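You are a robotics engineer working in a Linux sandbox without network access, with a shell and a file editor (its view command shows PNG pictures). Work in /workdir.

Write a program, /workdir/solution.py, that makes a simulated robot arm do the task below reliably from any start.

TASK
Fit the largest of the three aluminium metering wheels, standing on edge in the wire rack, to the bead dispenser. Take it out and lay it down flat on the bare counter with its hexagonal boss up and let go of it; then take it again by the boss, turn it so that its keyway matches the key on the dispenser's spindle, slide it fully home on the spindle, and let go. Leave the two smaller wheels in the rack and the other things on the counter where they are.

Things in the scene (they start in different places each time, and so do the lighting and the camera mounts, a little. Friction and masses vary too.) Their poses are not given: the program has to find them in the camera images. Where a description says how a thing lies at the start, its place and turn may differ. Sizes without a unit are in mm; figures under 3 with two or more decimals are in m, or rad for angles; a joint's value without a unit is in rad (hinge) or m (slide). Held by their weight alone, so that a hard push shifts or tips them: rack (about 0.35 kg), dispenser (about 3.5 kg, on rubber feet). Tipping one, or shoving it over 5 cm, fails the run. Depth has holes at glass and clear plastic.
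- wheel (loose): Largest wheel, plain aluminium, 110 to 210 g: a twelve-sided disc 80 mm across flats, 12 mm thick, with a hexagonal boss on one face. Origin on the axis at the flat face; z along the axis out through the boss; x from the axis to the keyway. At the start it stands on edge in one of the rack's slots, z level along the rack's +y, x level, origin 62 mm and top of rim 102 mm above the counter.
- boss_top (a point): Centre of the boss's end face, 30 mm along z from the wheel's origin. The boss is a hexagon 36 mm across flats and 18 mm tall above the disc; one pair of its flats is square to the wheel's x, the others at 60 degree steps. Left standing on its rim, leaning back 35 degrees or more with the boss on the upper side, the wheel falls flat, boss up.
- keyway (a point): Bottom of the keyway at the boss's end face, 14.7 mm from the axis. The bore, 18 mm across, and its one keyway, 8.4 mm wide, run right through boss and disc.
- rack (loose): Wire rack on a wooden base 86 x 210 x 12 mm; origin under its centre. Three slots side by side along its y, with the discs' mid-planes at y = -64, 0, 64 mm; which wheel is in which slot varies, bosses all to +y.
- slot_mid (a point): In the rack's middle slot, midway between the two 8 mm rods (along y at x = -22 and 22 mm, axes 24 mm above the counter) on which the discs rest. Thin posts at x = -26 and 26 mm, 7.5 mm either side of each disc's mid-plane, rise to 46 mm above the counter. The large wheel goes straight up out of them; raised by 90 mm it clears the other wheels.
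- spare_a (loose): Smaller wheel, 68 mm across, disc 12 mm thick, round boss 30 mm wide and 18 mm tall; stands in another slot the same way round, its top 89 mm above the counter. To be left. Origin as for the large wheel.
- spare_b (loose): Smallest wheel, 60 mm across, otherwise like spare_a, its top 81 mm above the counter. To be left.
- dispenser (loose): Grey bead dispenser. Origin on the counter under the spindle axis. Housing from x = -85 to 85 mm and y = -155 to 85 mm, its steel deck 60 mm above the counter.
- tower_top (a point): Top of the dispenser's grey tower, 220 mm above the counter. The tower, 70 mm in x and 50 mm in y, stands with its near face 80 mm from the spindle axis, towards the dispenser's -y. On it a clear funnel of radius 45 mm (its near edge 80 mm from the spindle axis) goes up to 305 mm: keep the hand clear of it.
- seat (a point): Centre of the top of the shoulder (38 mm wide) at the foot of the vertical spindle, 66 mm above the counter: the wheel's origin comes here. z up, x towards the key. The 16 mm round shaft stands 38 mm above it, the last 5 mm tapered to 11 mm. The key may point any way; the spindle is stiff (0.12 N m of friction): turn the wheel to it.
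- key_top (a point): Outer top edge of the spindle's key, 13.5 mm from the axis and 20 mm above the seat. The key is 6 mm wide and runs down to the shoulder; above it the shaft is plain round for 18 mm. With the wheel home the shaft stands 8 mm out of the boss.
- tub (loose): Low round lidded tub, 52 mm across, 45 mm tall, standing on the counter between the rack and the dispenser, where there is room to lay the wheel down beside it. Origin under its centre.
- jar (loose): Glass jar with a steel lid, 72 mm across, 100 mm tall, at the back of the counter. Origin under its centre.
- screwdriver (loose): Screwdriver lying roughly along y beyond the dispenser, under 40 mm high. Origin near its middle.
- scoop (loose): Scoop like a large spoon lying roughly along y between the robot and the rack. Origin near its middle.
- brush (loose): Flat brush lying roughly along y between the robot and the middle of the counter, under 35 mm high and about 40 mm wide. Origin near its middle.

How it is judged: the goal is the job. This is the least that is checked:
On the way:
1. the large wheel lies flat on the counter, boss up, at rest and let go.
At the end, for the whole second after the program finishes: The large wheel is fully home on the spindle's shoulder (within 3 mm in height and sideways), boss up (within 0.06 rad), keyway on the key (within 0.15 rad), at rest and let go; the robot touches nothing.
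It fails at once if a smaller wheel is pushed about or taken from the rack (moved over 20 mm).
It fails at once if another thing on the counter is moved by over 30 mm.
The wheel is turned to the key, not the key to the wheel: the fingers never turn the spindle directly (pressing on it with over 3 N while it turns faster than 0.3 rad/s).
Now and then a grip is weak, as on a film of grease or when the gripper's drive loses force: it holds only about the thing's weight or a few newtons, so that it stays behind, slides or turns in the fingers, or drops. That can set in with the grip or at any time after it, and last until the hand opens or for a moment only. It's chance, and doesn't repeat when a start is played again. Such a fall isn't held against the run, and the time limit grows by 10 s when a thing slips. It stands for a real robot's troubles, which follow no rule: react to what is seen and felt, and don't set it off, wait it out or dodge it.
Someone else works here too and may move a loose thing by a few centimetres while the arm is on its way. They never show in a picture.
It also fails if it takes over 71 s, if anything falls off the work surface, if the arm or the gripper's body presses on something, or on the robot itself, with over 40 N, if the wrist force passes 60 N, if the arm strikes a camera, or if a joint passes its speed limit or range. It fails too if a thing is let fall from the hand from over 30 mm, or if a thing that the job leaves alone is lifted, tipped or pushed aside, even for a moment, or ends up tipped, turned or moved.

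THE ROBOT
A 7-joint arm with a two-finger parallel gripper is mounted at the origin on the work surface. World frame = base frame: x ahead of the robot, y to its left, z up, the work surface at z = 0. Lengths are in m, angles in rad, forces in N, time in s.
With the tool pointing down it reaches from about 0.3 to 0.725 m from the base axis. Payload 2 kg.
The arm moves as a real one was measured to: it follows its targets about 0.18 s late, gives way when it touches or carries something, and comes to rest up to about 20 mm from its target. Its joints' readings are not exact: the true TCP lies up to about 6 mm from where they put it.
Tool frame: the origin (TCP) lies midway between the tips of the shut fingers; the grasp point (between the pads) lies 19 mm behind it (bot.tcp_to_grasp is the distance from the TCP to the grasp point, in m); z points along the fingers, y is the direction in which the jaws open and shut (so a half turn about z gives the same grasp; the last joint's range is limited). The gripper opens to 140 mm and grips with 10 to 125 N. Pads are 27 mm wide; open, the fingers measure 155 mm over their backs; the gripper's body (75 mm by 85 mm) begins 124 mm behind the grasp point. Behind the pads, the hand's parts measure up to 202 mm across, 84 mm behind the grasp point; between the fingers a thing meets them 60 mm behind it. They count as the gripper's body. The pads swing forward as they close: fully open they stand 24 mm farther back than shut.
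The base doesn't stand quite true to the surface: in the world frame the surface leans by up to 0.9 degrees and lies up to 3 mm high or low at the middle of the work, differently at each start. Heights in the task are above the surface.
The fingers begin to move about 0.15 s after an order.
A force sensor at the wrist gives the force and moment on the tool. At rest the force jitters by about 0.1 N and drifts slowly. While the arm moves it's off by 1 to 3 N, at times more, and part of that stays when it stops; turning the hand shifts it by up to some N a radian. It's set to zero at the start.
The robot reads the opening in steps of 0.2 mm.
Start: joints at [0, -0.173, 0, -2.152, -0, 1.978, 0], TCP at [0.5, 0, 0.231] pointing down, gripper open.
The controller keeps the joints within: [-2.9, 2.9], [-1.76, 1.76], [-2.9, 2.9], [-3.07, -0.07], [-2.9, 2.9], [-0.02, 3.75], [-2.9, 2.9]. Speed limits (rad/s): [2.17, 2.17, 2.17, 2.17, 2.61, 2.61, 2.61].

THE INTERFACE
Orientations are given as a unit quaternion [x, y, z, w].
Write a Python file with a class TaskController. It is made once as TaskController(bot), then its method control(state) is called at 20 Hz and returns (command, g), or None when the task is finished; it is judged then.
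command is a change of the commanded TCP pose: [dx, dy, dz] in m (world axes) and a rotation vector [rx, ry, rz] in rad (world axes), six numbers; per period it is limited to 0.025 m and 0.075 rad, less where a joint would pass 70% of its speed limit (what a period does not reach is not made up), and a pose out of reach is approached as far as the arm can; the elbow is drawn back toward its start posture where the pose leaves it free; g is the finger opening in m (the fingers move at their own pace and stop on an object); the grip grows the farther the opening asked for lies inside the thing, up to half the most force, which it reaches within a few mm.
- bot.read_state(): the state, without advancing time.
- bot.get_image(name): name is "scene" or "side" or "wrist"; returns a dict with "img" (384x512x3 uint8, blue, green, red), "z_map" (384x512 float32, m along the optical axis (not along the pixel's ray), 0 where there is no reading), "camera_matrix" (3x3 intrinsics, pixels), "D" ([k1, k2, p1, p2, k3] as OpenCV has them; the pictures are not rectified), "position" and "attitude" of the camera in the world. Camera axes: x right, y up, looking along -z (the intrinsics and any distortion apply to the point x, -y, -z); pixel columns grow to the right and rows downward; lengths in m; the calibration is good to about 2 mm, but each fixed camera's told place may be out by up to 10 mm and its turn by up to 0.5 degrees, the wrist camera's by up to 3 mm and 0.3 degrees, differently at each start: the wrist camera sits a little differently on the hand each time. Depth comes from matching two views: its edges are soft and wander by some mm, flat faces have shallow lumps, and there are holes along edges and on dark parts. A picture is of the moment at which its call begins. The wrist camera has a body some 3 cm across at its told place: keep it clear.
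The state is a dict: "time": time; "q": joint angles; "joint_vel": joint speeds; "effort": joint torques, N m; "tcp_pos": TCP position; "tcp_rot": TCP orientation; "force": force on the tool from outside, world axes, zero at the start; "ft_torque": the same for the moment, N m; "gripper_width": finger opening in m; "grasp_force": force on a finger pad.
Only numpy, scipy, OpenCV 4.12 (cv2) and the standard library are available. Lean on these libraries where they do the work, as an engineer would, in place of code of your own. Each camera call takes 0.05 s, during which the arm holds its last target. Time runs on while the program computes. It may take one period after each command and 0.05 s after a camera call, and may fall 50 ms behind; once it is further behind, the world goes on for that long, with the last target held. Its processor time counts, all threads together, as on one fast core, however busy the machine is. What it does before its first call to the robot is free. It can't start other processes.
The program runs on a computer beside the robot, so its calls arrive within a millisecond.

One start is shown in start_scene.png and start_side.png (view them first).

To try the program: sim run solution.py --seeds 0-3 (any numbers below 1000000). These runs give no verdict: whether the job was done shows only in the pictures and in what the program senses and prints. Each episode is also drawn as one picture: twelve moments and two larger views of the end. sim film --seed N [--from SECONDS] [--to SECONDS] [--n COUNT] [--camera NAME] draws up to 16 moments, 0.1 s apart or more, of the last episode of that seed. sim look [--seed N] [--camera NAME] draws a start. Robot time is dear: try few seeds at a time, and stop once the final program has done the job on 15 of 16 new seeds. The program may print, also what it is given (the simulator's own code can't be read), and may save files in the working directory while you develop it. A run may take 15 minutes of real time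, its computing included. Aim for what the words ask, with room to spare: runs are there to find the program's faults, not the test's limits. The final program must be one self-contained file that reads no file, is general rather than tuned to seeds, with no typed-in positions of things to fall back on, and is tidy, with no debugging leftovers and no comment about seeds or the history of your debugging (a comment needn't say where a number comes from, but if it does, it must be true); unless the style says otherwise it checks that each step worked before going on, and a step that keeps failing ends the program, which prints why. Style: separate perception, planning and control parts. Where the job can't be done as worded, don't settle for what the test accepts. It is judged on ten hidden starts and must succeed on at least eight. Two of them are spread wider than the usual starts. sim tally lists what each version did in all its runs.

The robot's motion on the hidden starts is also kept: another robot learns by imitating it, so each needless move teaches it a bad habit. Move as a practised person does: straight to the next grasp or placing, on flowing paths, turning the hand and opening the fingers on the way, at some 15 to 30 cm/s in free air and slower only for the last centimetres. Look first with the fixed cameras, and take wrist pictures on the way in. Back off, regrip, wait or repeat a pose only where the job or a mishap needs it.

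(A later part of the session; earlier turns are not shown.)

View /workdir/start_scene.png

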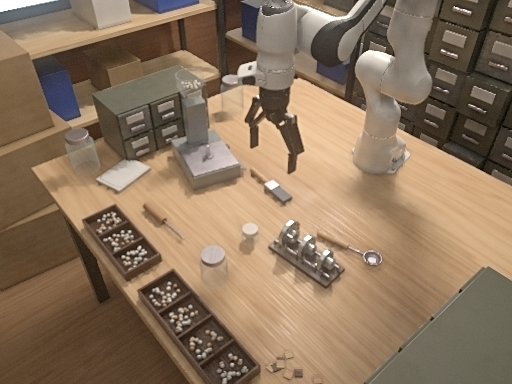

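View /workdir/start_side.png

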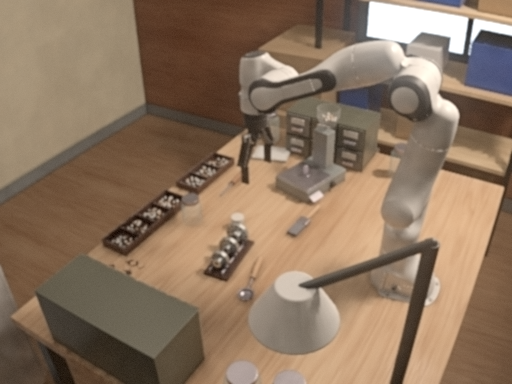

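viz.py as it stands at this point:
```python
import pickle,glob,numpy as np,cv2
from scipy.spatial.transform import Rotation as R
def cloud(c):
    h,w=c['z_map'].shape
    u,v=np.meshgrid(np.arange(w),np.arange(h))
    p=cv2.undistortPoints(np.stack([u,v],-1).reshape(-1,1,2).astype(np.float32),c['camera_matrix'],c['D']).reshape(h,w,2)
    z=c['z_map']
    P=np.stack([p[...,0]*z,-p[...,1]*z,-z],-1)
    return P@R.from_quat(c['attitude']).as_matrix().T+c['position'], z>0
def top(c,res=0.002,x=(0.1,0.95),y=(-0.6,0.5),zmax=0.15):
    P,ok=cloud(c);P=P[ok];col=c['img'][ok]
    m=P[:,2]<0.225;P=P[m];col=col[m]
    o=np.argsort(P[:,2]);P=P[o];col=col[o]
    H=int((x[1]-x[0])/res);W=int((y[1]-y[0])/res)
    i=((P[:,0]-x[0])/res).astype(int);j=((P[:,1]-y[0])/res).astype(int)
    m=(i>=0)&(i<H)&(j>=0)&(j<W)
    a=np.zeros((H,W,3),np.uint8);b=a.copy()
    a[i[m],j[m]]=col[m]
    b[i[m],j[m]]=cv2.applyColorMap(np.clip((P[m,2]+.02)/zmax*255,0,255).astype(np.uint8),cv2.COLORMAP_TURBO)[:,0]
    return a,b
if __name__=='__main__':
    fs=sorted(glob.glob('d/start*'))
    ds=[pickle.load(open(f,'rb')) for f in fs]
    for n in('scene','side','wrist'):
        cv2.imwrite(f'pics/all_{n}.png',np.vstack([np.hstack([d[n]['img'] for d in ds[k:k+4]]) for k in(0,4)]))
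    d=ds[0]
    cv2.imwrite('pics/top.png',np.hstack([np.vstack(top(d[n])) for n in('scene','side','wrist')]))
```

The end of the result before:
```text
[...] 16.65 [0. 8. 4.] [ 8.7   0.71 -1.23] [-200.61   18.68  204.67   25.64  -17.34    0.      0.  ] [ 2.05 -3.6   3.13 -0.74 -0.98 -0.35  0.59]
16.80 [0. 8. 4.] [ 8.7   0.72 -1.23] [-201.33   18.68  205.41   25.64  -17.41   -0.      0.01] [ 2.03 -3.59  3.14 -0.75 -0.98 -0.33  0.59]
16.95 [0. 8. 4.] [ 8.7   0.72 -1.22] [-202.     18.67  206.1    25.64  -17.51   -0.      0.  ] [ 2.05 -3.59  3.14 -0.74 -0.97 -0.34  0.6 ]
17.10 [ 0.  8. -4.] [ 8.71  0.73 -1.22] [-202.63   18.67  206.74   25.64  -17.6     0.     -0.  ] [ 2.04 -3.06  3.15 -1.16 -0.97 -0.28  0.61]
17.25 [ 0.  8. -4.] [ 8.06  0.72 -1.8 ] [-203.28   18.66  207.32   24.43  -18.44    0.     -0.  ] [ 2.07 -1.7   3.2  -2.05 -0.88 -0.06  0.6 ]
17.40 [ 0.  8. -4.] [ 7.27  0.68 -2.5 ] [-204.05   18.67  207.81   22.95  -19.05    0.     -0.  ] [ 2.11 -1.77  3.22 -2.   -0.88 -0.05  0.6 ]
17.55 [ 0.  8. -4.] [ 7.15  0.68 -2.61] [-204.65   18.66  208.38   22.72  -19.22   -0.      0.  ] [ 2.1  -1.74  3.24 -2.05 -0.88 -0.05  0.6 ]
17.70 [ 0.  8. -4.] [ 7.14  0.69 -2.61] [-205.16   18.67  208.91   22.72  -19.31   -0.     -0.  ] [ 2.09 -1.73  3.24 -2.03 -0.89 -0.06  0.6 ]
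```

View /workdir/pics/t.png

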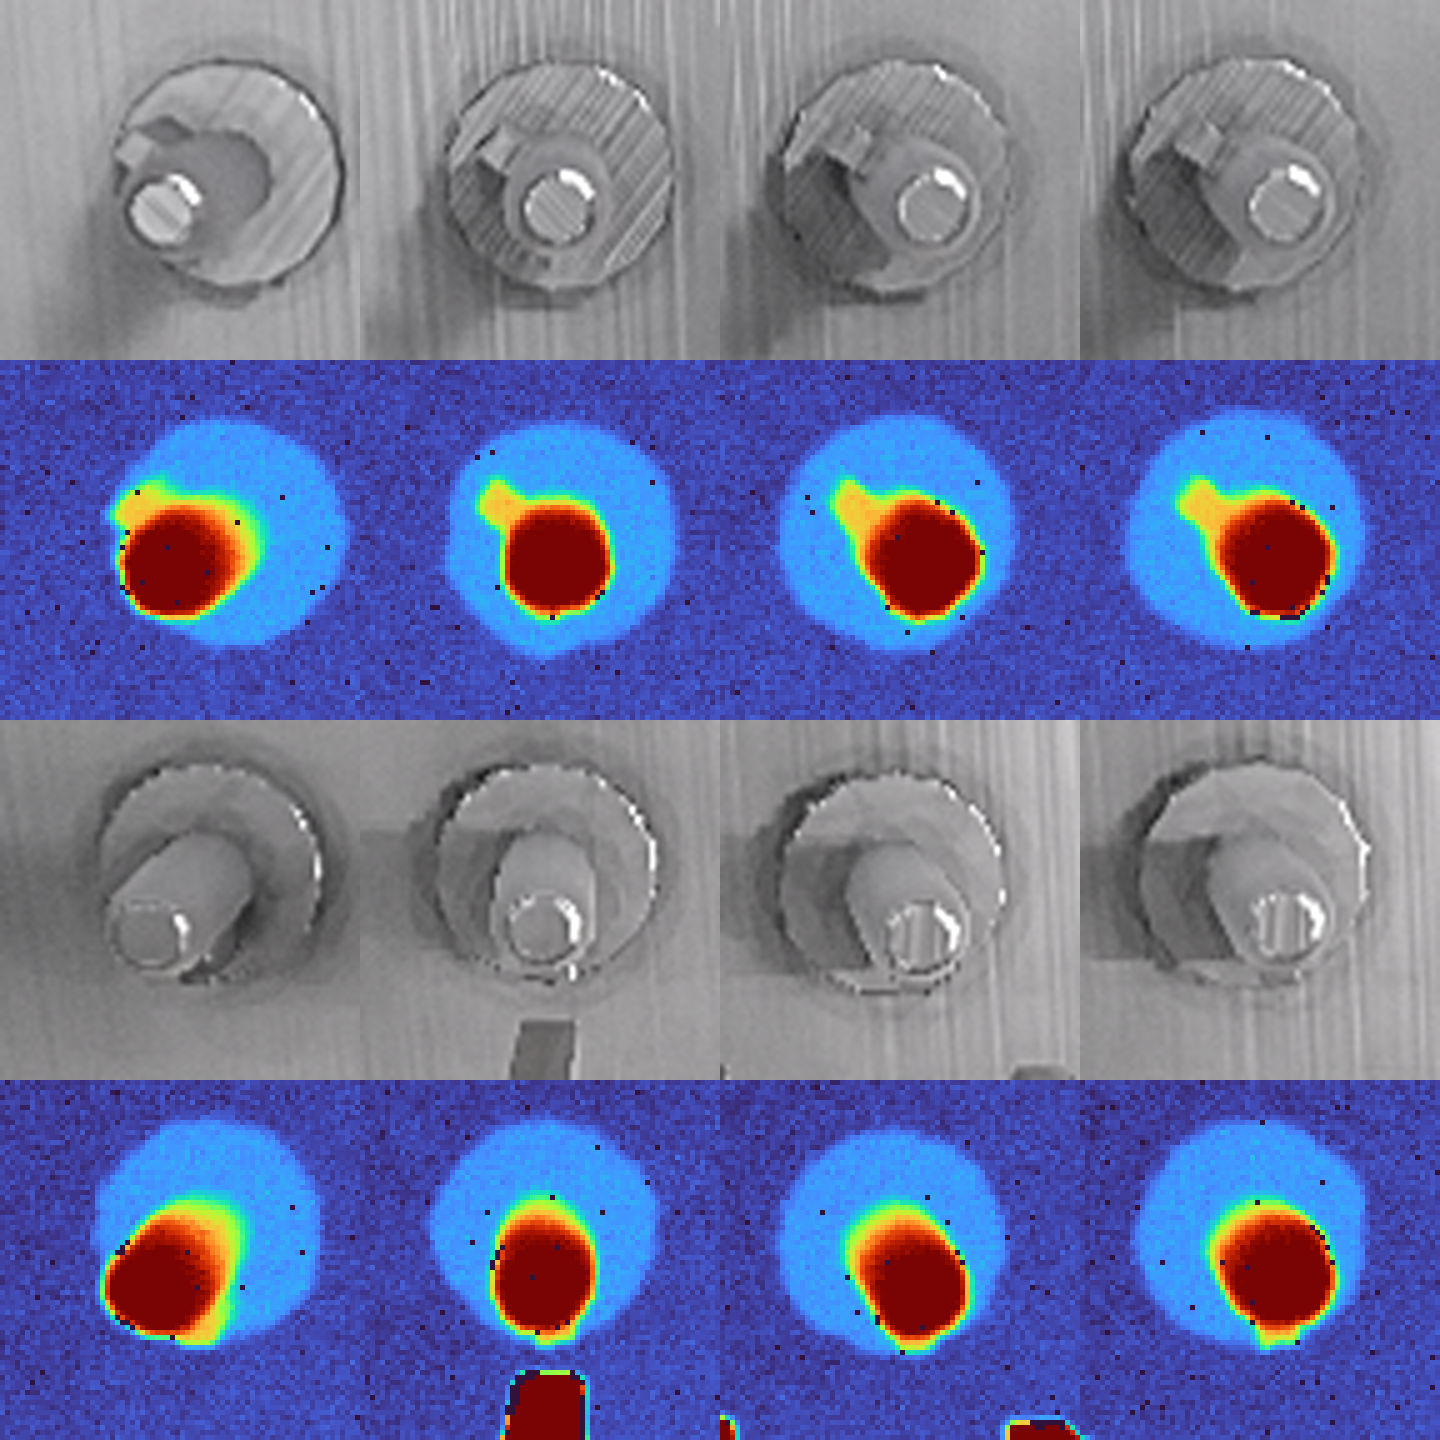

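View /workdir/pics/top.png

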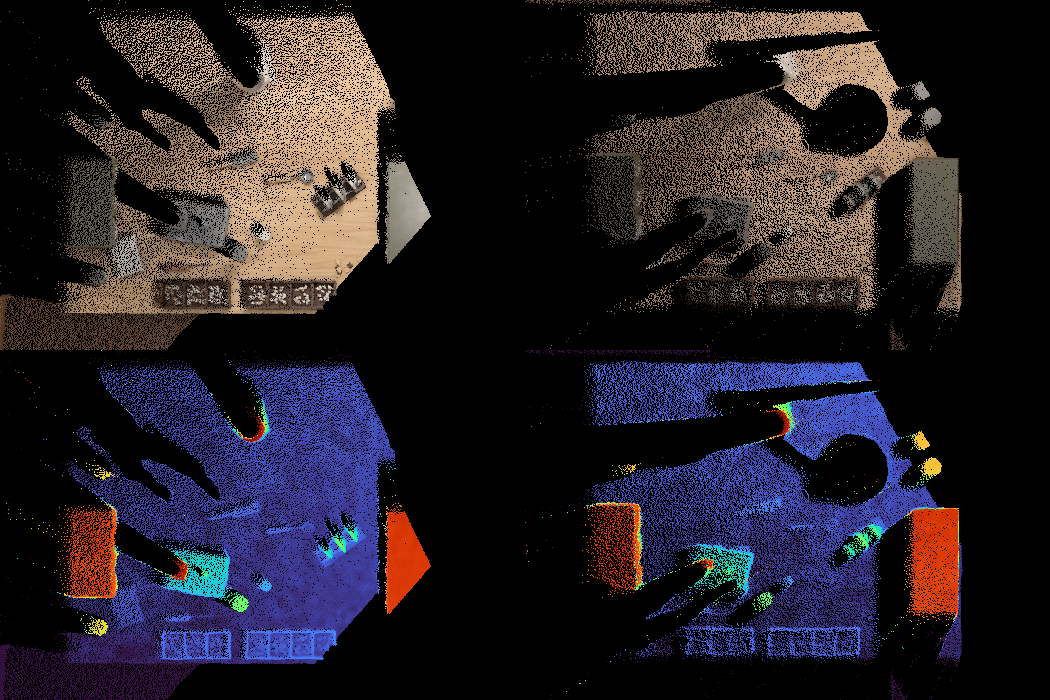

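```bash
cd /workdir; mkdir -p src; cat > src/a_base.py <<'E'
"""Fit the largest metering wheel to the bead dispenser.

The wheel is taken by two flats of its rim with the hand leaning over its boss,
swung flat and laid on the counter, taken again by the boss, turned to the key
and slid down the spindle under force control.

Parts: geometry, perception, planning, control, and the task that joins them.
"""
from collections import deque, namedtuple

import cv2
import numpy as np
from scipy import ndimage
from scipy.optimize import least_squares, minimize
from scipy.spatial import cKDTree
from scipy.spatial.transform import Rotation

cv2.setNumThreads(1)

# =============================================================================
# Geometry
# =============================================================================

X, Y, Z = np.eye(3)

DISC_RADIUS, DISC_TOP = 0.040, 0.012
BOSS_RADIUS, BOSS_TOP = 0.018, 0.030
BORE_RADIUS, KEYWAY_REACH, KEYWAY_WIDTH = 0.009, 0.0147, 0.0084
SLOTS = (-0.064, 0.0, 0.064)
RACK_BASE = (0.086, 0.210, 0.012)
AXLE_HEIGHT = 0.062
SPARES = ((0.034, 0.055), (0.030, 0.051))      # radius, height of the axis
DECK_HEIGHT, SEAT_HEIGHT = 0.060, 0.066
SHOULDER_RADIUS, SHAFT_RADIUS, SHAFT_TOP, TAPER = 0.019, 0.008, 0.038, 0.005
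KEY_REACH, KEY_WIDTH, KEY_TOP = 0.0135, 0.006, 0.020
FUNNEL_Y, FUNNEL_RADIUS, TOWER_TOP, FUNNEL_TOP = -0.125, 0.045, 0.220, 0.305

PAD_HALF_WIDTH = 0.0135
MAX_OPENING = 0.140
HOME = np.array([0, -0.173, 0, -2.152, 0, 1.978, 0])
JOINT_LOW = np.array([-2.9, -1.76, -2.9, -3.07, -2.9, -0.02, -2.9])
JOINT_HIGH = np.array([2.9, 1.76, 2.9, -0.07, 2.9, 3.75, 2.9])
JOINT_SPEED = np.array([2.17] * 4 + [2.61] * 3)
# Modified Denavit-Hartenberg rows (a, d, alpha); the last one ends at the TCP.
LINKS = ((0, 0.333, 0), (0, 0, -np.pi / 2), (0, 0.316, np.pi / 2),
         (0.0825, 0, np.pi / 2), (-0.0825, 0.384, -np.pi / 2),
         (0, 0, np.pi / 2), (0.088, 0.3509, np.pi / 2))
HAND_DOWN = np.diag([1.0, -1.0, -1.0])


def turn(vector):
    """Rotation matrix of a rotation vector."""
    return cv2.Rodrigues(np.asarray(vector, float))[0]


def turn_between(start, end):
    """Rotation vector(s), in world axes, from one orientation to another."""
    return Rotation.from_matrix(end @ np.swapaxes(start, -1, -2)).as_rotvec()


def norm(vectors):
    return np.linalg.norm(vectors, axis=-1)


def wrap(angle):
    return (angle + np.pi) % (2 * np.pi) - np.pi


def limited(vector, size):
    return vector * min(1.0, size / max(norm(vector), 1e-12))


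class Pose:
    """A rigid frame: position p and rotation matrix R."""

    def __init__(self, p=(0, 0, 0), R=np.eye(3)):
        self.p, self.R = np.array(p, float), np.array(R, float)

    @classmethod
    def from_quat(cls, p, quat):
        return cls(p, Rotation.from_quat(quat).as_matrix())

    def __matmul__(self, other):
        return Pose(self.p + self.R @ other.p, self.R @ other.R)

    def inv(self):
        return Pose(-self.R.T @ self.p, self.R.T)

    def apply(self, points):
        return np.asarray(points) @ self.R.T + self.p

    def local(self, points):
        return (points - self.p) @ self.R

    def shifted(self, offset):
        return Pose(self.p + offset, self.R)

    def spun(self, angle):
        """The frame turned about its own z."""
        return Pose(self.p, self.R @ turn(Z * angle))

    @property
    def yaw(self):
        return np.arctan2(self.R[1, 0], self.R[0, 0])

    @property
    def tilt(self):
        return np.arccos(np.clip(self.R[2, 2], -1, 1))


def joint_frames(q):
    """Frames of the seven joints, shape (n, 7, 4, 4), for n postures."""
    frames, frame = [], np.eye(4)
    for angle, (a, d, alpha) in zip(q.T, LINKS):
        c, s, ca, sa = np.cos(angle), np.sin(angle), np.cos(alpha), np.sin(alpha)
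        link = np.zeros((len(q), 4, 4))
        link[:, :3, 0] = np.c_[c, s * ca, s * sa]
        link[:, :3, 1] = np.c_[-s, c * ca, c * sa]
        link[:, :, 2:] = [[0, a], [-sa, -sa * d], [ca, ca * d], [0, 1]]
        frame = frame @ link
        frames.append(frame)
    return np.stack(frames, 1)


def jacobian(frames):
    axes, origins = frames[:, :, :3, 2], frames[:, :, :3, 3]
    linear = np.cross(axes, origins[:, -1:] - origins)
    return np.concatenate([linear, axes], 2).transpose(0, 2, 1)


def pad_setback(opening):
    """How far the fingertips stand behind the TCP at an opening."""
    return 0.024 * (opening / MAX_OPENING) ** 2.4


def robot_spheres(frames, opening, camera):
    """Centres (n, m, 3) and radii (m) of spheres that cover hand and arm."""
    half, tip = opening / 2, -pad_setback(opening)
    hand = [(0, 0, -0.170, 0.048), (0, 0, -0.210, 0.046), (0, 0, -0.255, 0.050),
            (0, 0, -0.305, 0.055), (0, 0, -0.355, 0.060), (0, 0, -0.395, 0.055),
            (0.045, 0.045, -0.275, 0.038), (*camera, 0.024)]
    for side in (-1, 1):
        hand += [(0, side * (half + 0.002), tip - 0.014, 0.014),
                 (0, side * (half + 0.002), tip - 0.042, 0.015),
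                 (0, side * (half + 0.013), tip - 0.075, 0.021),
                 (0, side * (half / 2 + 0.030), tip / 2 - 0.115, 0.024),
                 (0, side * 0.044, -0.160, 0.024)]
    hand = np.array(hand)
    tool = frames[:, -1]
    centres = [hand[:, :3] @ tool[:, :3, :3].transpose(0, 2, 1) + tool[:, None, :3, 3]]
    shoulder, elbow, wrist = (frames[:, None, joint, :3, 3] for joint in (1, 3, 4))
    centres.append(wrist + (elbow - wrist) * np.linspace(0, 1, 5)[:, None])
    centres.append((shoulder + elbow) / 2)
    return np.concatenate(centres, 1), np.r_[hand[:, 3], np.full(6, 0.085)]


E
cat > src/d_control.py <<'E'
# =============================================================================
# Control
# =============================================================================

PERIOD = 0.05
FAST, NEAR, SLOW = 0.26, 0.10, 0.03            # m/s
TURN_RATE = 1.15                               # rad/s

Leg = namedtuple("Leg", "pose speed turn_rate", defaults=(FAST, TURN_RATE))


class Route:
    """A point that runs along straight legs, smoothed into a flowing reference.

    The legs may be replaced at any time; the smoothing blends the change in.
    """

    WINDOW = np.hanning(11)[1:-1] / np.hanning(11).sum()

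    def __init__(self, pose):
        self.halt_at(pose)

    def halt_at(self, pose):
        self.legs, self.lead, self.idle = [], pose, 0
        sample = np.r_[pose.p, Rotation.from_matrix(pose.R).as_quat()]
        self.trail = deque([sample] * len(self.WINDOW), len(self.WINDOW))
        self.history = deque([pose] * 5, 5)

    def advance(self):
        self.idle = 0 if self.legs else self.idle + 1
        time = PERIOD
        while self.legs and time > 0:
            leg = self.legs[0]
            shift, swing = leg.pose.p - self.lead.p, turn_between(self.lead.R, leg.pose.R)
            needed = max(norm(shift) / leg.speed, norm(swing) / leg.turn_rate)
            if needed <= time:
                self.lead = self.legs.pop(0).pose
            else:
                share = time / needed
                self.lead = Pose(self.lead.p + share * shift, turn(share * swing) @ self.lead.R)
            time -= needed
        quat = Rotation.from_matrix(self.lead.R).as_quat()
        self.trail.append(np.r_[self.lead.p, quat * np.sign(quat @ self.trail[-1][3:])])
        mean = self.WINDOW @ np.array(self.trail)
        self.history.append(Pose.from_quat(mean[:3], mean[3:]))

    @property
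    def finished(self):
        return not self.legs and self.idle >= len(self.WINDOW)


def twist(start, end):
    return np.r_[end.p - start.p, turn_between(start.R, end.R)]


class Arm:
    """Makes the soft, sticky arm follow a Route, and holds its latest readings."""

    # Roughly how the arm's springs and dry friction act; the integral does the rest.
    JOINT_SPRINGS = np.diag([40.0, 30, 50, 25, 35, 25, 10])
    FLANGE_SPRINGS = np.diag([400.0] * 3 + [15.0] * 3)
    FLANGE_TO_TCP = 0.244
    FRICTION = np.array([0.7, 0.7, 0.7, 0.7, 0.4, 0.25, 0.25])
    FRICTION_BAND = 0.003
    INTEGRAL_RATE = 2.5

    def __init__(self, state):
        self.sense(state)
        self.route = Route(self.pose)
        self.commanded = self.pose
        self.trim = np.zeros(6)
        self.trimmed_axes = np.ones(6)
        self.opening = MAX_OPENING
        self.command_time = self.time

    def sense(self, state):
        self.time, self.q = state["time"], np.array(state["q"])
        self.pose = Pose.from_quat(state["tcp_pos"], state["tcp_rot"])
        self.force, self.moment = np.array(state["force"]), np.array(state["ft_torque"])
        self.width, self.squeeze = state["gripper_width"], state["grasp_force"]

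    def friction_offset(self, wanted):
        """Target offset that loads each joint against its friction."""
        J = self.jacobian
        flange = J.copy()
        flange[:3] += np.cross(self.pose.R[:, 2] * self.FLANGE_TO_TCP, J[3:].T).T
        springs = self.JOINT_SPRINGS + flange.T @ self.FLANGE_SPRINGS @ flange
        torque = self.FRICTION * np.tanh(self.inverse @ wanted / self.FRICTION_BAND)
        return J @ np.linalg.solve(springs, torque)

    def command(self):
        """The next step of the commanded pose."""
        ticks = int(np.clip(round((self.time - self.command_time) / PERIOD), 1, 2))
        self.command_time = self.time
        for _ in range(ticks):
            self.route.advance()
        self.jacobian = jacobian(joint_frames(self.q[None]))[0]
        self.inverse = np.linalg.pinv(self.jacobian)

        # The arm runs between three and four periods behind the reference.
        past, reference = self.route.history, self.route.history[-1]
        error = 0.6 * twist(self.pose, past[0]) + 0.4 * twist(self.pose, past[1])
        error *= self.trimmed_axes
        motion = twist(past[-3], reference)
        calm = 1 / (1 + (norm(motion[:3]) / 0.008) ** 2 + (norm(motion[3:]) / 0.04) ** 2)
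        self.trim += self.INTEGRAL_RATE * PERIOD * ticks * calm * error
        self.trim = np.r_[limited(self.trim[:3], 0.035), limited(self.trim[3:], 0.12)]
        offset = self.trim + self.friction_offset(error + 2 * motion)

        target = Pose(reference.p + offset[:3], turn(offset[3:]) @ reference.R)
        step = twist(self.commanded, target)
        load = np.max(np.abs(self.inverse @ step) / (0.62 * JOINT_SPEED * PERIOD))
        step /= max(1.0, load, norm(step[:3]) / 0.0245, norm(step[3:]) / 0.074)
        self.commanded = Pose(self.commanded.p + step[:3], turn(step[3:]) @ self.commanded.R)
        return step


E
cat src/a_base.py src/d_control.py > ex2.py; cat >> ex2.py <<'E'
import pickle,time
class TaskController:
    def __init__(s,bot):
        s.bot=bot;s.arm=Arm(bot.read_state());s.g=s.run();s.log=[]
    def control(s,st):
        s.arm.sense(st)
        if next(s.g,1):
            pickle.dump(s.log,open('d/ex2.pkl','wb'));return None
        c=s.arm.command();a=s.arm
        s.log.append((st,a.commanded.p,a.commanded.R,a.route.history[-1].p))
        return c,.04
    def run(s):
        a=s.arm;np.set_printoptions(precision=1,suppress=True,linewidth=200);F=a.FRICTION.copy()
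        for f,b,k in((0,.003,2.5),(1,.003,2.5),(1,.0015,2.5),(1.4,.003,1.5)):
            a.FRICTION=F*f;a.FRICTION_BAND=b;a.INTEGRAL_RATE=k;print(f,b,k)
            r=turn(Z*.7)@HAND_DOWN
            for legs in([Leg(Pose([.52,.2,.22],r)),Leg(Pose([.52,.2,.16],r),NEAR)],[Leg(Pose([.56,.02,.16],HAND_DOWN))],[Leg(Pose([.50,0,.16],HAND_DOWN),NEAR)],[Leg(Pose([.502,.003,.16],HAND_DOWN),NEAR)],[Leg(Pose([.502,.003,.125],HAND_DOWN),SLOW)]):
                g=legs[-1].pose;a.route.legs=legs;lat=[]
                while not a.route.finished:
                    lat.append(norm((a.pose.p-g.p)[:2]));yield
                E=[]
                for i in range(25):
                    E.append(twist(g,a.pose)*1e3);yield
                E=np.array(E);print('  ',E[0],norm(E[::3,:3]),norm(E[::6,3:]))
            print('   lateral',np.array(lat[::3])*1e3)
E
sim run ex2.py --seeds 0
```

```bash
cd /workdir; cat > t4.py <<'E'
from viz import *
np.set_printoptions(precision=4,suppress=True)
ds=[pickle.load(open(f,'rb')) for f in sorted(glob.glob('d/start*'))]
out=[]
for d in ds:
    c=d['wrist'];st=d['st'];P,ok=cloud(c);T=R.from_quat(st['tcp_rot']);L=T.inv().apply(P[ok]-st['tcp_pos'])
    r=[]
    for s in(-1,1):
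        m=(abs(L[:,0])<.008)&(L[:,2]<-.03)&(L[:,2]>-.07)&(abs(L[:,1]-s*.07)<.01);r.append(np.median(L[m,1]))
    Q=P[ok];A=np.c_[Q[:,:2]-[.5,0],np.ones(len(Q))];k=np.zeros(3)
    for t in(.02,.008,.003,.002):
        m=abs(Q[:,2]-A@k)<t;k=np.linalg.lstsq(A[m],Q[m,2],rcond=None)[0]
    P2,ok2=cloud(d['side']);q=P2[ok2];q=q[(q[:,1]>.35)&(q[:,2]>.25)&(q[:,0]<1)]
    print(np.array(r),r[1]-r[0],k,np.std((Q[:,2]-A@k)[m]),'lamp',np.percentile(q,[1,99],axis=0).ravel())
    if len(out)<6:
      for s in(-1,1):
        pts=np.array([[x,s*y,z] for x,y,z in[(-.0135,.07,-.08),(-.0135,.07,-.024),(.0135,.07,-.024),(.0135,.07,-.08)]])
        q=R.from_quat(c['attitude']).inv().apply(T.apply(pts)+st['tcp_pos']-c['position'])*[1,-1,-1]
        uv=cv2.projectPoints(q,np.zeros(3),np.zeros(3),c['camera_matrix'],c['D'])[0][:,0]
        o=(uv.mean(0)-50).astype(int);im=cv2.resize(c['img'][o[1]:o[1]+100,o[0]:o[0]+100],None,fx=5,fy=5,interpolation=cv2.INTER_CUBIC)
        cv2.polylines(im,[((uv-o+.5)*5).astype(np.int32)],False,(0,255,0));out.append(im)
cv2.imwrite('pics/t.png',np.vstack([np.hstack(out[0::2]),np.hstack(out[1::2])]))
E
python3 t4.py
```

View /workdir/pics/t.png

```text
seed 0: ran (51.65 s)
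  peaks (forces smoothed over 0.04 s; joint_speed as a share of its limit): {'wrist_N': 2.29, 'joint_speed': 0.21}
  printed:
    0 0.003 2.5
       [ 1.   3.3 -3.   5.8 11.7  3.2] [4.5 6.  6.1 5.5 4.2 2.9 1.9 1.1 0.6] [13.5  9.8  5.9  6.7  6.1]
       [-7.1 -7.   0.6 -9.1 -3.  20.1] [10.  10.4  8.3  5.1  2.5  2.4  3.1  3.4  3.3] [22.3 20.8 16.4 13.  14.3]
       [-1.4  2.1  1.7 11.3 17.3 -2.9] [ 3.   9.4 10.   8.4  7.   6.   4.7  4.1  3.7] [20.9 15.7 12.5  9.8  6. ]
       [ 2.2 -1.3 -0.4 -0.6 -7.2  9.5] [2.6 3.1 3.2 3.2 3.2 3.2 3.2 2.5 1.8] [11.9  9.7  7.4  7.2  2.8]
       [-0.7 -0.8 -1.9 -3.2  2.6 -0.1] [2.2 2.1 2.1 2.1 2.1 2.1 2.1 2.1 2.1] [4.1 3.2 3.3 3.3 3.3]
       lateral [1.2 0.7 0.6 0.6 0.5 1.9 4.6 4.3 3.1 2.  1.3]
    1 0.003 2.5
       [-0.8  1.9 -2.3  5.7 10.8  2.2] [3.1 5.1 3.9 1.7 1.2 1.6 1.7 1.4 1.4] [12.4  9.1  5.   3.9  2.7]
       [-2.2 -6.9  1.6 -9.  -5.1  9.4] [7.4 7.5 3.8 1.7 1.4 1.3 1.3 1.3 1.3] [14.  15.1 11.6 10.8  4.8]
       [-3.9  2.9  2.1 11.8 10.8 -8.2] [5.3 8.8 7.  4.9 4.2 2.9 1.7 0.5 0.7] [18.  10.1  3.9  1.6  1.6]
       [ 0.4  0.1  0.5 -0.6 -3.   6.3] [0.6 0.8 1.5 1.1 0.8 0.9 1.4 1.1 0.8] [7.  4.6 6.8 4.8 4.2]
       [-0.3 -0.9 -0.9 -3.2  1.6  2. ] [1.4 1.3 1.3 1.2 1.1 1.1 1.  1.1 1. ] [4.1 3.6 2.5 2.1 2. ]
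       lateral [0.7 1.  1.2 0.7 1.2 1.3 1.3 1.  0.7 0.9 1.1]
    1 0.0015 2.5
       [-0.7  2.2 -2.5  5.9 10.6  2.7] [3.4 5.7 3.8 2.3 1.5 3.1 1.4 2.5 1.1] [12.4  8.5  4.3  3.2  2.9]
       [ -2.   -7.4   1.6 -10.   -4.8  12. ] [7.8 7.8 3.4 1.5 1.5 1.5 1.6 1.5 1.7] [16.3 15.  12.  10.4  3.5]
       [-4.4  3.   2.2 12.8 11.2 -7.9] [5.8 9.4 6.9 4.5 3.9 3.1 1.5 1.7 1.4] [18.7  7.7  2.9  2.8  2.7]
       [ 0.5 -0.5  0.3 -1.4 -3.4  5.2] [0.8 1.1 1.7 2.3 1.  1.1 1.8 2.2 1.1] [6.4 5.1 6.3 4.2 5.4]
       [-0.4 -0.3 -1.2 -1.1  1.4  0.4] [1.3 1.3 1.3 1.2 1.3 1.2 1.  0.8 0.7] [1.8 1.6 1.6 1.  0.8]
       lateral [1.  1.1 1.7 1.4 2.9 3.4 2.6 1.7 1.  0.6 0.5]
    1.4 0.003 1.5
       [-0.3  2.5 -1.9  7.   5.7 -0.2] [3.2 4.6 2.1 0.9 1.3 2.3 0.9 1.  1.2] [9.1 5.2 3.7 3.  2.5]
       [ 2.4 -6.4  1.8 -8.9 -7.8 14.7] [7.1 7.  3.  2.2 2.2 2.4 2.4 2.2 2.1] [18.9 10.6  8.9  8.6  6.2]
       [-4.2  3.   1.5 11.   9.7 -7.7] [5.4 8.1 5.9 3.6 2.8 3.3 2.1 1.6 1.8] [16.6  9.   5.9  3.9  3. ]
       [-0.4  0.9  0.3  0.7  0.2  4.9] [1.  1.3 0.8 1.  0.6 0.7 0.6 0.7 0.3] [4.9 1.3 3.8 1.7 3.1]
       [-0.2 -0.5 -0.7 -1.8  1.5  2.1] [0.9 0.8 1.  1.2 0.9 0.8 1.1 1.1 0.9] [3.2 3.  3.3 3.  3.4]
       lateral [0.4 0.3 0.9 1.  0.6 0.4 0.8 0.5 0.2 0.5 0.9]
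seed 0 drawn, picture: /workdir/pics/film_12_0.png
1 run
```

```text
[-0.0713  0.0686] 0.1398987091001784 [0.0095 0.0022 0.0037] 0.0008121622875080426 lamp [-0.1902  0.6047  0.4216  0.0348  0.822   0.7019]
[-0.0709  0.0697] 0.14059636224000482 [ 0.025  -0.0003 -0.0037] 0.0008200239412084735 lamp [-0.1966  0.5636  0.3945  0.0294  0.8255  0.6943]
[-0.0713  0.069 ] 0.14033714813812875 [ 0.0113  0.0105 -0.0023] 0.0008177853038492421 lamp [-0.1797  0.606   0.4157  0.0447  0.8271  0.7013]
[-0.0685  0.0715] 0.13999185680847256 [-0.0026 -0.0037  0.0005] 0.0008148858992134892 lamp [-0.1839  0.5454  0.3925  0.0474  0.8219  0.705 ]
[-0.0708  0.0696] 0.1404270719539731 [ 0.0013 -0.0054 -0.0002] 0.0008156471679509335 lamp [-0.1818  0.5832  0.4369  0.0395  0.823   0.7018]
[-0.0714  0.0688] 0.1402315092160204 [ 0.0083  0.0109 -0.0031] 0.0008144005785318121 lamp [-0.1882  0.5064  0.4052  0.0341  0.8156  0.7068]
[-0.0713  0.0687] 0.13998198301212614 [-0.0005 -0.0008  0.0046] 0.0008132517297438287 lamp [-0.1826  0.5514  0.4241  0.0403  0.8306  0.7154]
[-0.07    0.0704] 0.1403899458805539 [0.0189 0.0112 0.0011] 0.0008177334062563538 lamp [-0.1902  0.562   0.3972  0.0317  0.8226  0.7075]
```

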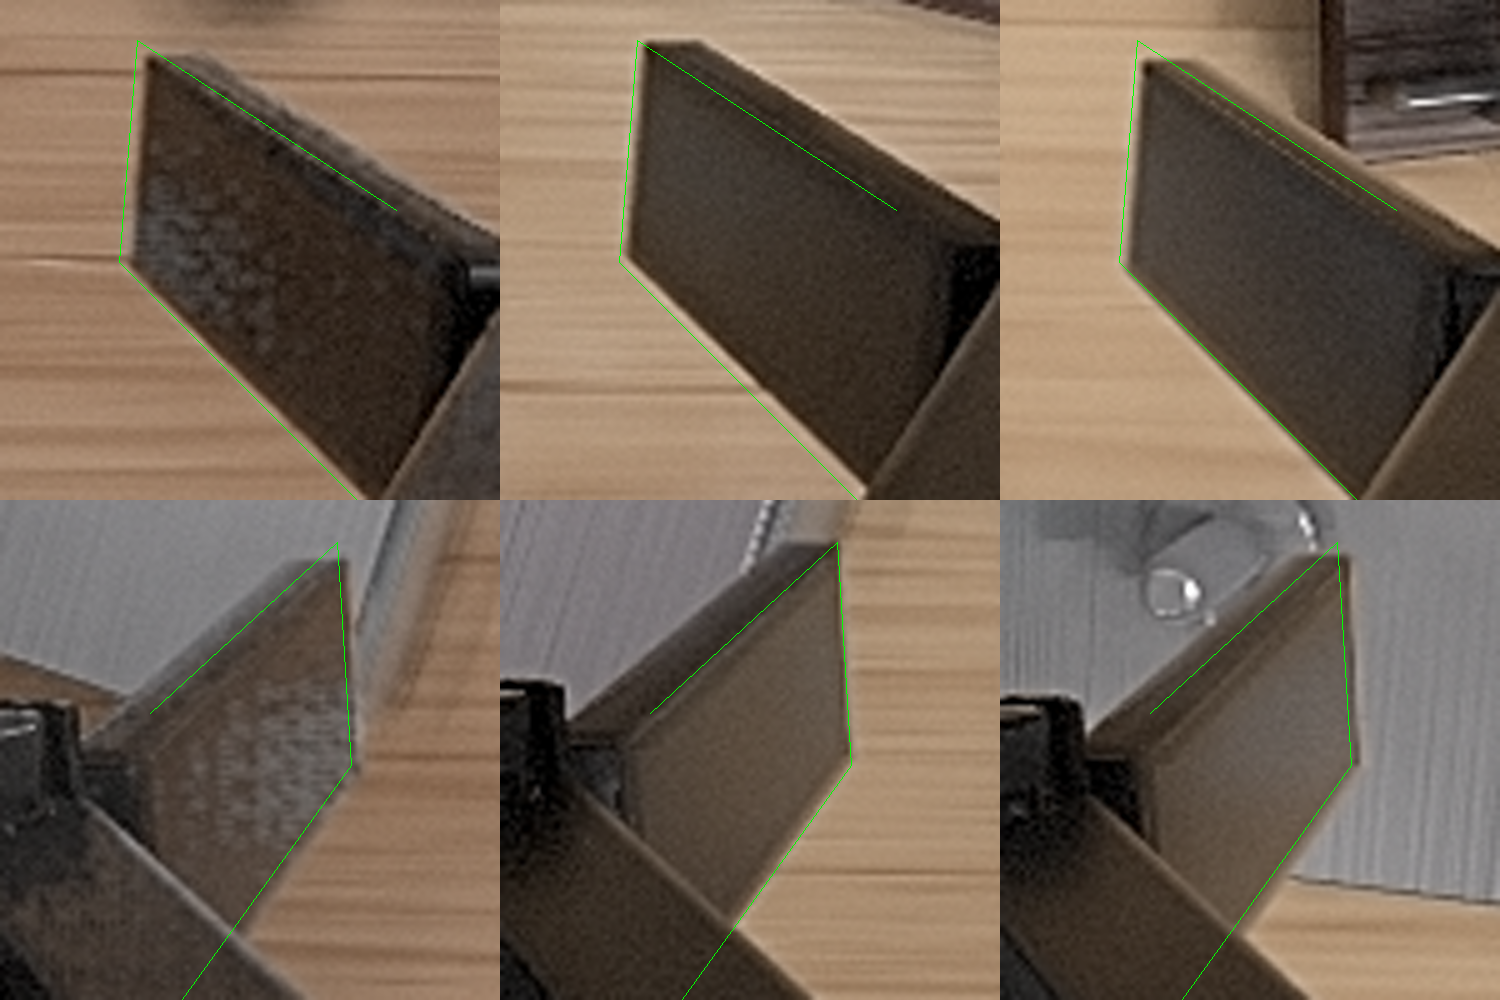

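```bash
cd /workdir; cat > sur.py <<'E'
import os;os.environ['OMP_NUM_THREADS']=os.environ['OPENBLAS_NUM_THREADS']='1'
exec(open('src/a_base.py').read())
import pickle
MS=[4.97,.65,3.23,3.59,1.23,1.67,.74,1.2]
CM=np.array([[0,0,-.05],[0,-.03,0],[.03,.04,-.067],[-.053,.104,.027],[-.012,.041,-.038],[.06,-.014,-.01],[.01,0,-.29],[0,0,-.18]])
IN=[.01,.02,.03,.026,.025,.004,.008,.004]
def mass(F):
    ax,o=F[:,:3,2],F[:,:3,3];M=np.zeros((7,7))
    for k in range(8):
        i=min(k,6);c=F[i,:3,:3]@CM[k]+o[i];m=(np.arange(7)<=i)[:,None]
        Jv=np.cross(ax,c-o)*m;Jw=ax*m;M+=MS[k]*Jv@Jv.T+IN[k]*Jw@Jw.T
    return M
class Sur:
    def __init__(s,x,q):
        s.x=x;s.q=q.copy();s.qd=HOME.copy();s.v=np.zeros(7);s.h=deque([HOME.copy()]*40,40);s.load=np.zeros(6)
        F=joint_frames(HOME[None])[0,-1];s.c=Pose(F[:3,3],F[:3,:3]);s.t=0;s.f=HOME.copy()
    def state(s):
        F=joint_frames(s.q[None])[0,-1]
        return dict(time=s.t,q=s.q.copy(),joint_vel=s.v.copy(),tcp_pos=F[:3,3],tcp_rot=Rotation.from_matrix(F[:3,:3]).as_quat(),force=np.zeros(3),ft_torque=np.zeros(3),gripper_width=.04,grasp_force=0)
    def ik(s,c):
        s.c=c
        for it in range(2):
            F=joint_frames(s.qd[None]);J=jacobian(F)[0];Ji=np.linalg.pinv(J);T=F[0,-1]
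            s.qd=s.qd+Ji@np.r_[c.p-T[:3,3],turn_between(T[:3,:3],c.R)]+(it==0)*.02*(np.eye(7)-Ji@J)@(HOME-s.qd)
    def step(s):
        x=s.x;F=joint_frames(s.q[None]);J=jacobian(F)[0];F=F[0];tl=J.T@s.load
        J[:3]+=np.cross(F[-1,:3,2]*x[15],J[3:].T).T
        K=np.diag([40.,30,50,25,35,25,10])*x[13]+J.T@np.diag([x[7]]*3+[x[8]]*3)@J
        D=np.diag([4.,6,5,5,3,2,1])*x[14]+J.T@np.diag([x[9]]*3+[x[10]]*3)@J
        M=mass(F)+np.eye(7)*x[12];dt=.01
        for i in range(5):
            s.h.append(s.qd);d=x[11]/dt;k=int(d);qd=s.h[-1-k]*(1-d+k)+s.h[-2-k]*(d-k)
            b=M@s.v+dt*(K@(qd-s.q)+tl);A=M+dt*D;v=s.v
            for it in range(4): v=np.linalg.solve(A+np.diag(dt*x[:7]/np.sqrt(v*v+(1e-6 if it else 1e-4))),b)
            s.v=v;s.q=s.q+dt*v
if __name__=='__main__':
    log=pickle.load(open('d/ex2.pkl','rb'))
    x0=np.array([1,1,1,1,.5,.35,.35,400,15,37,2,.04,.1,1,1,.244])
    s=Sur(x0,log[0][0]['q']);QD=[];p0=Pose.from_quat(log[0][0]['tcp_pos'],log[0][0]['tcp_rot'])
    for st,p,r,_ in log: s.ik(Pose(p,r));QD.append(s.qd)
    print('null err',np.abs(np.array(QD)[:-4]-[l[0]['q'] for l in log[4:]]).max(0), set(np.round(np.diff([l[0]['time'] for l in log]),3)))
    P=np.array([l[0]['tcp_pos'] for l in log]);RR=Rotation.from_quat([l[0]['tcp_rot'] for l in log]).as_matrix()
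    def res(y):
        s=Sur(x0*np.exp(y),log[0][0]['q']);Q=[]
        for qd in QD: Q.append(s.q);s.qd=qd;s.step()
        F=joint_frames(np.array(Q))[:,-1]
        e=np.c_[F[:,:3,3]-P,.3*turn_between(F[:,:3,:3],RR)]*1e3
        return np.r_[(e-e.mean(0)).ravel(),y*3]
    from multiprocessing import Pool
    with Pool(4) as pl:
        def jac(y):
            r=pl.map(res,[y]+[y+.03*e for e in np.eye(len(y))]);return (np.array(r[1:])-r[0]).T/.03
        print(res(0*x0).std());o=least_squares(res,0*x0,jac,max_nfev=14)
    print(o.fun.std(),np.round(x0*np.exp(o.x),3));np.save('d/sur.npy',x0*np.exp(o.x))
E
time python3 sur.py
```

```text
null err [0.13846322 0.05492533 0.11924299 0.0609635  0.02510676 0.04756798
 0.0498343 ] {np.float64(0.05)}
3.592776928701511
0.5506426381871744 [9.19000e-01 9.75000e-01 1.43000e-01 7.01000e-01 7.70000e-01 6.11000e-01
 2.86000e-01 3.97541e+02 1.05600e+01 4.53170e+01 1.57900e+00 8.60000e-02
 5.10000e-02 7.92000e-01 8.16000e-01 2.63000e-01]

real	0m31.057s
user	1m22.175s
sys	0m0.176s
```

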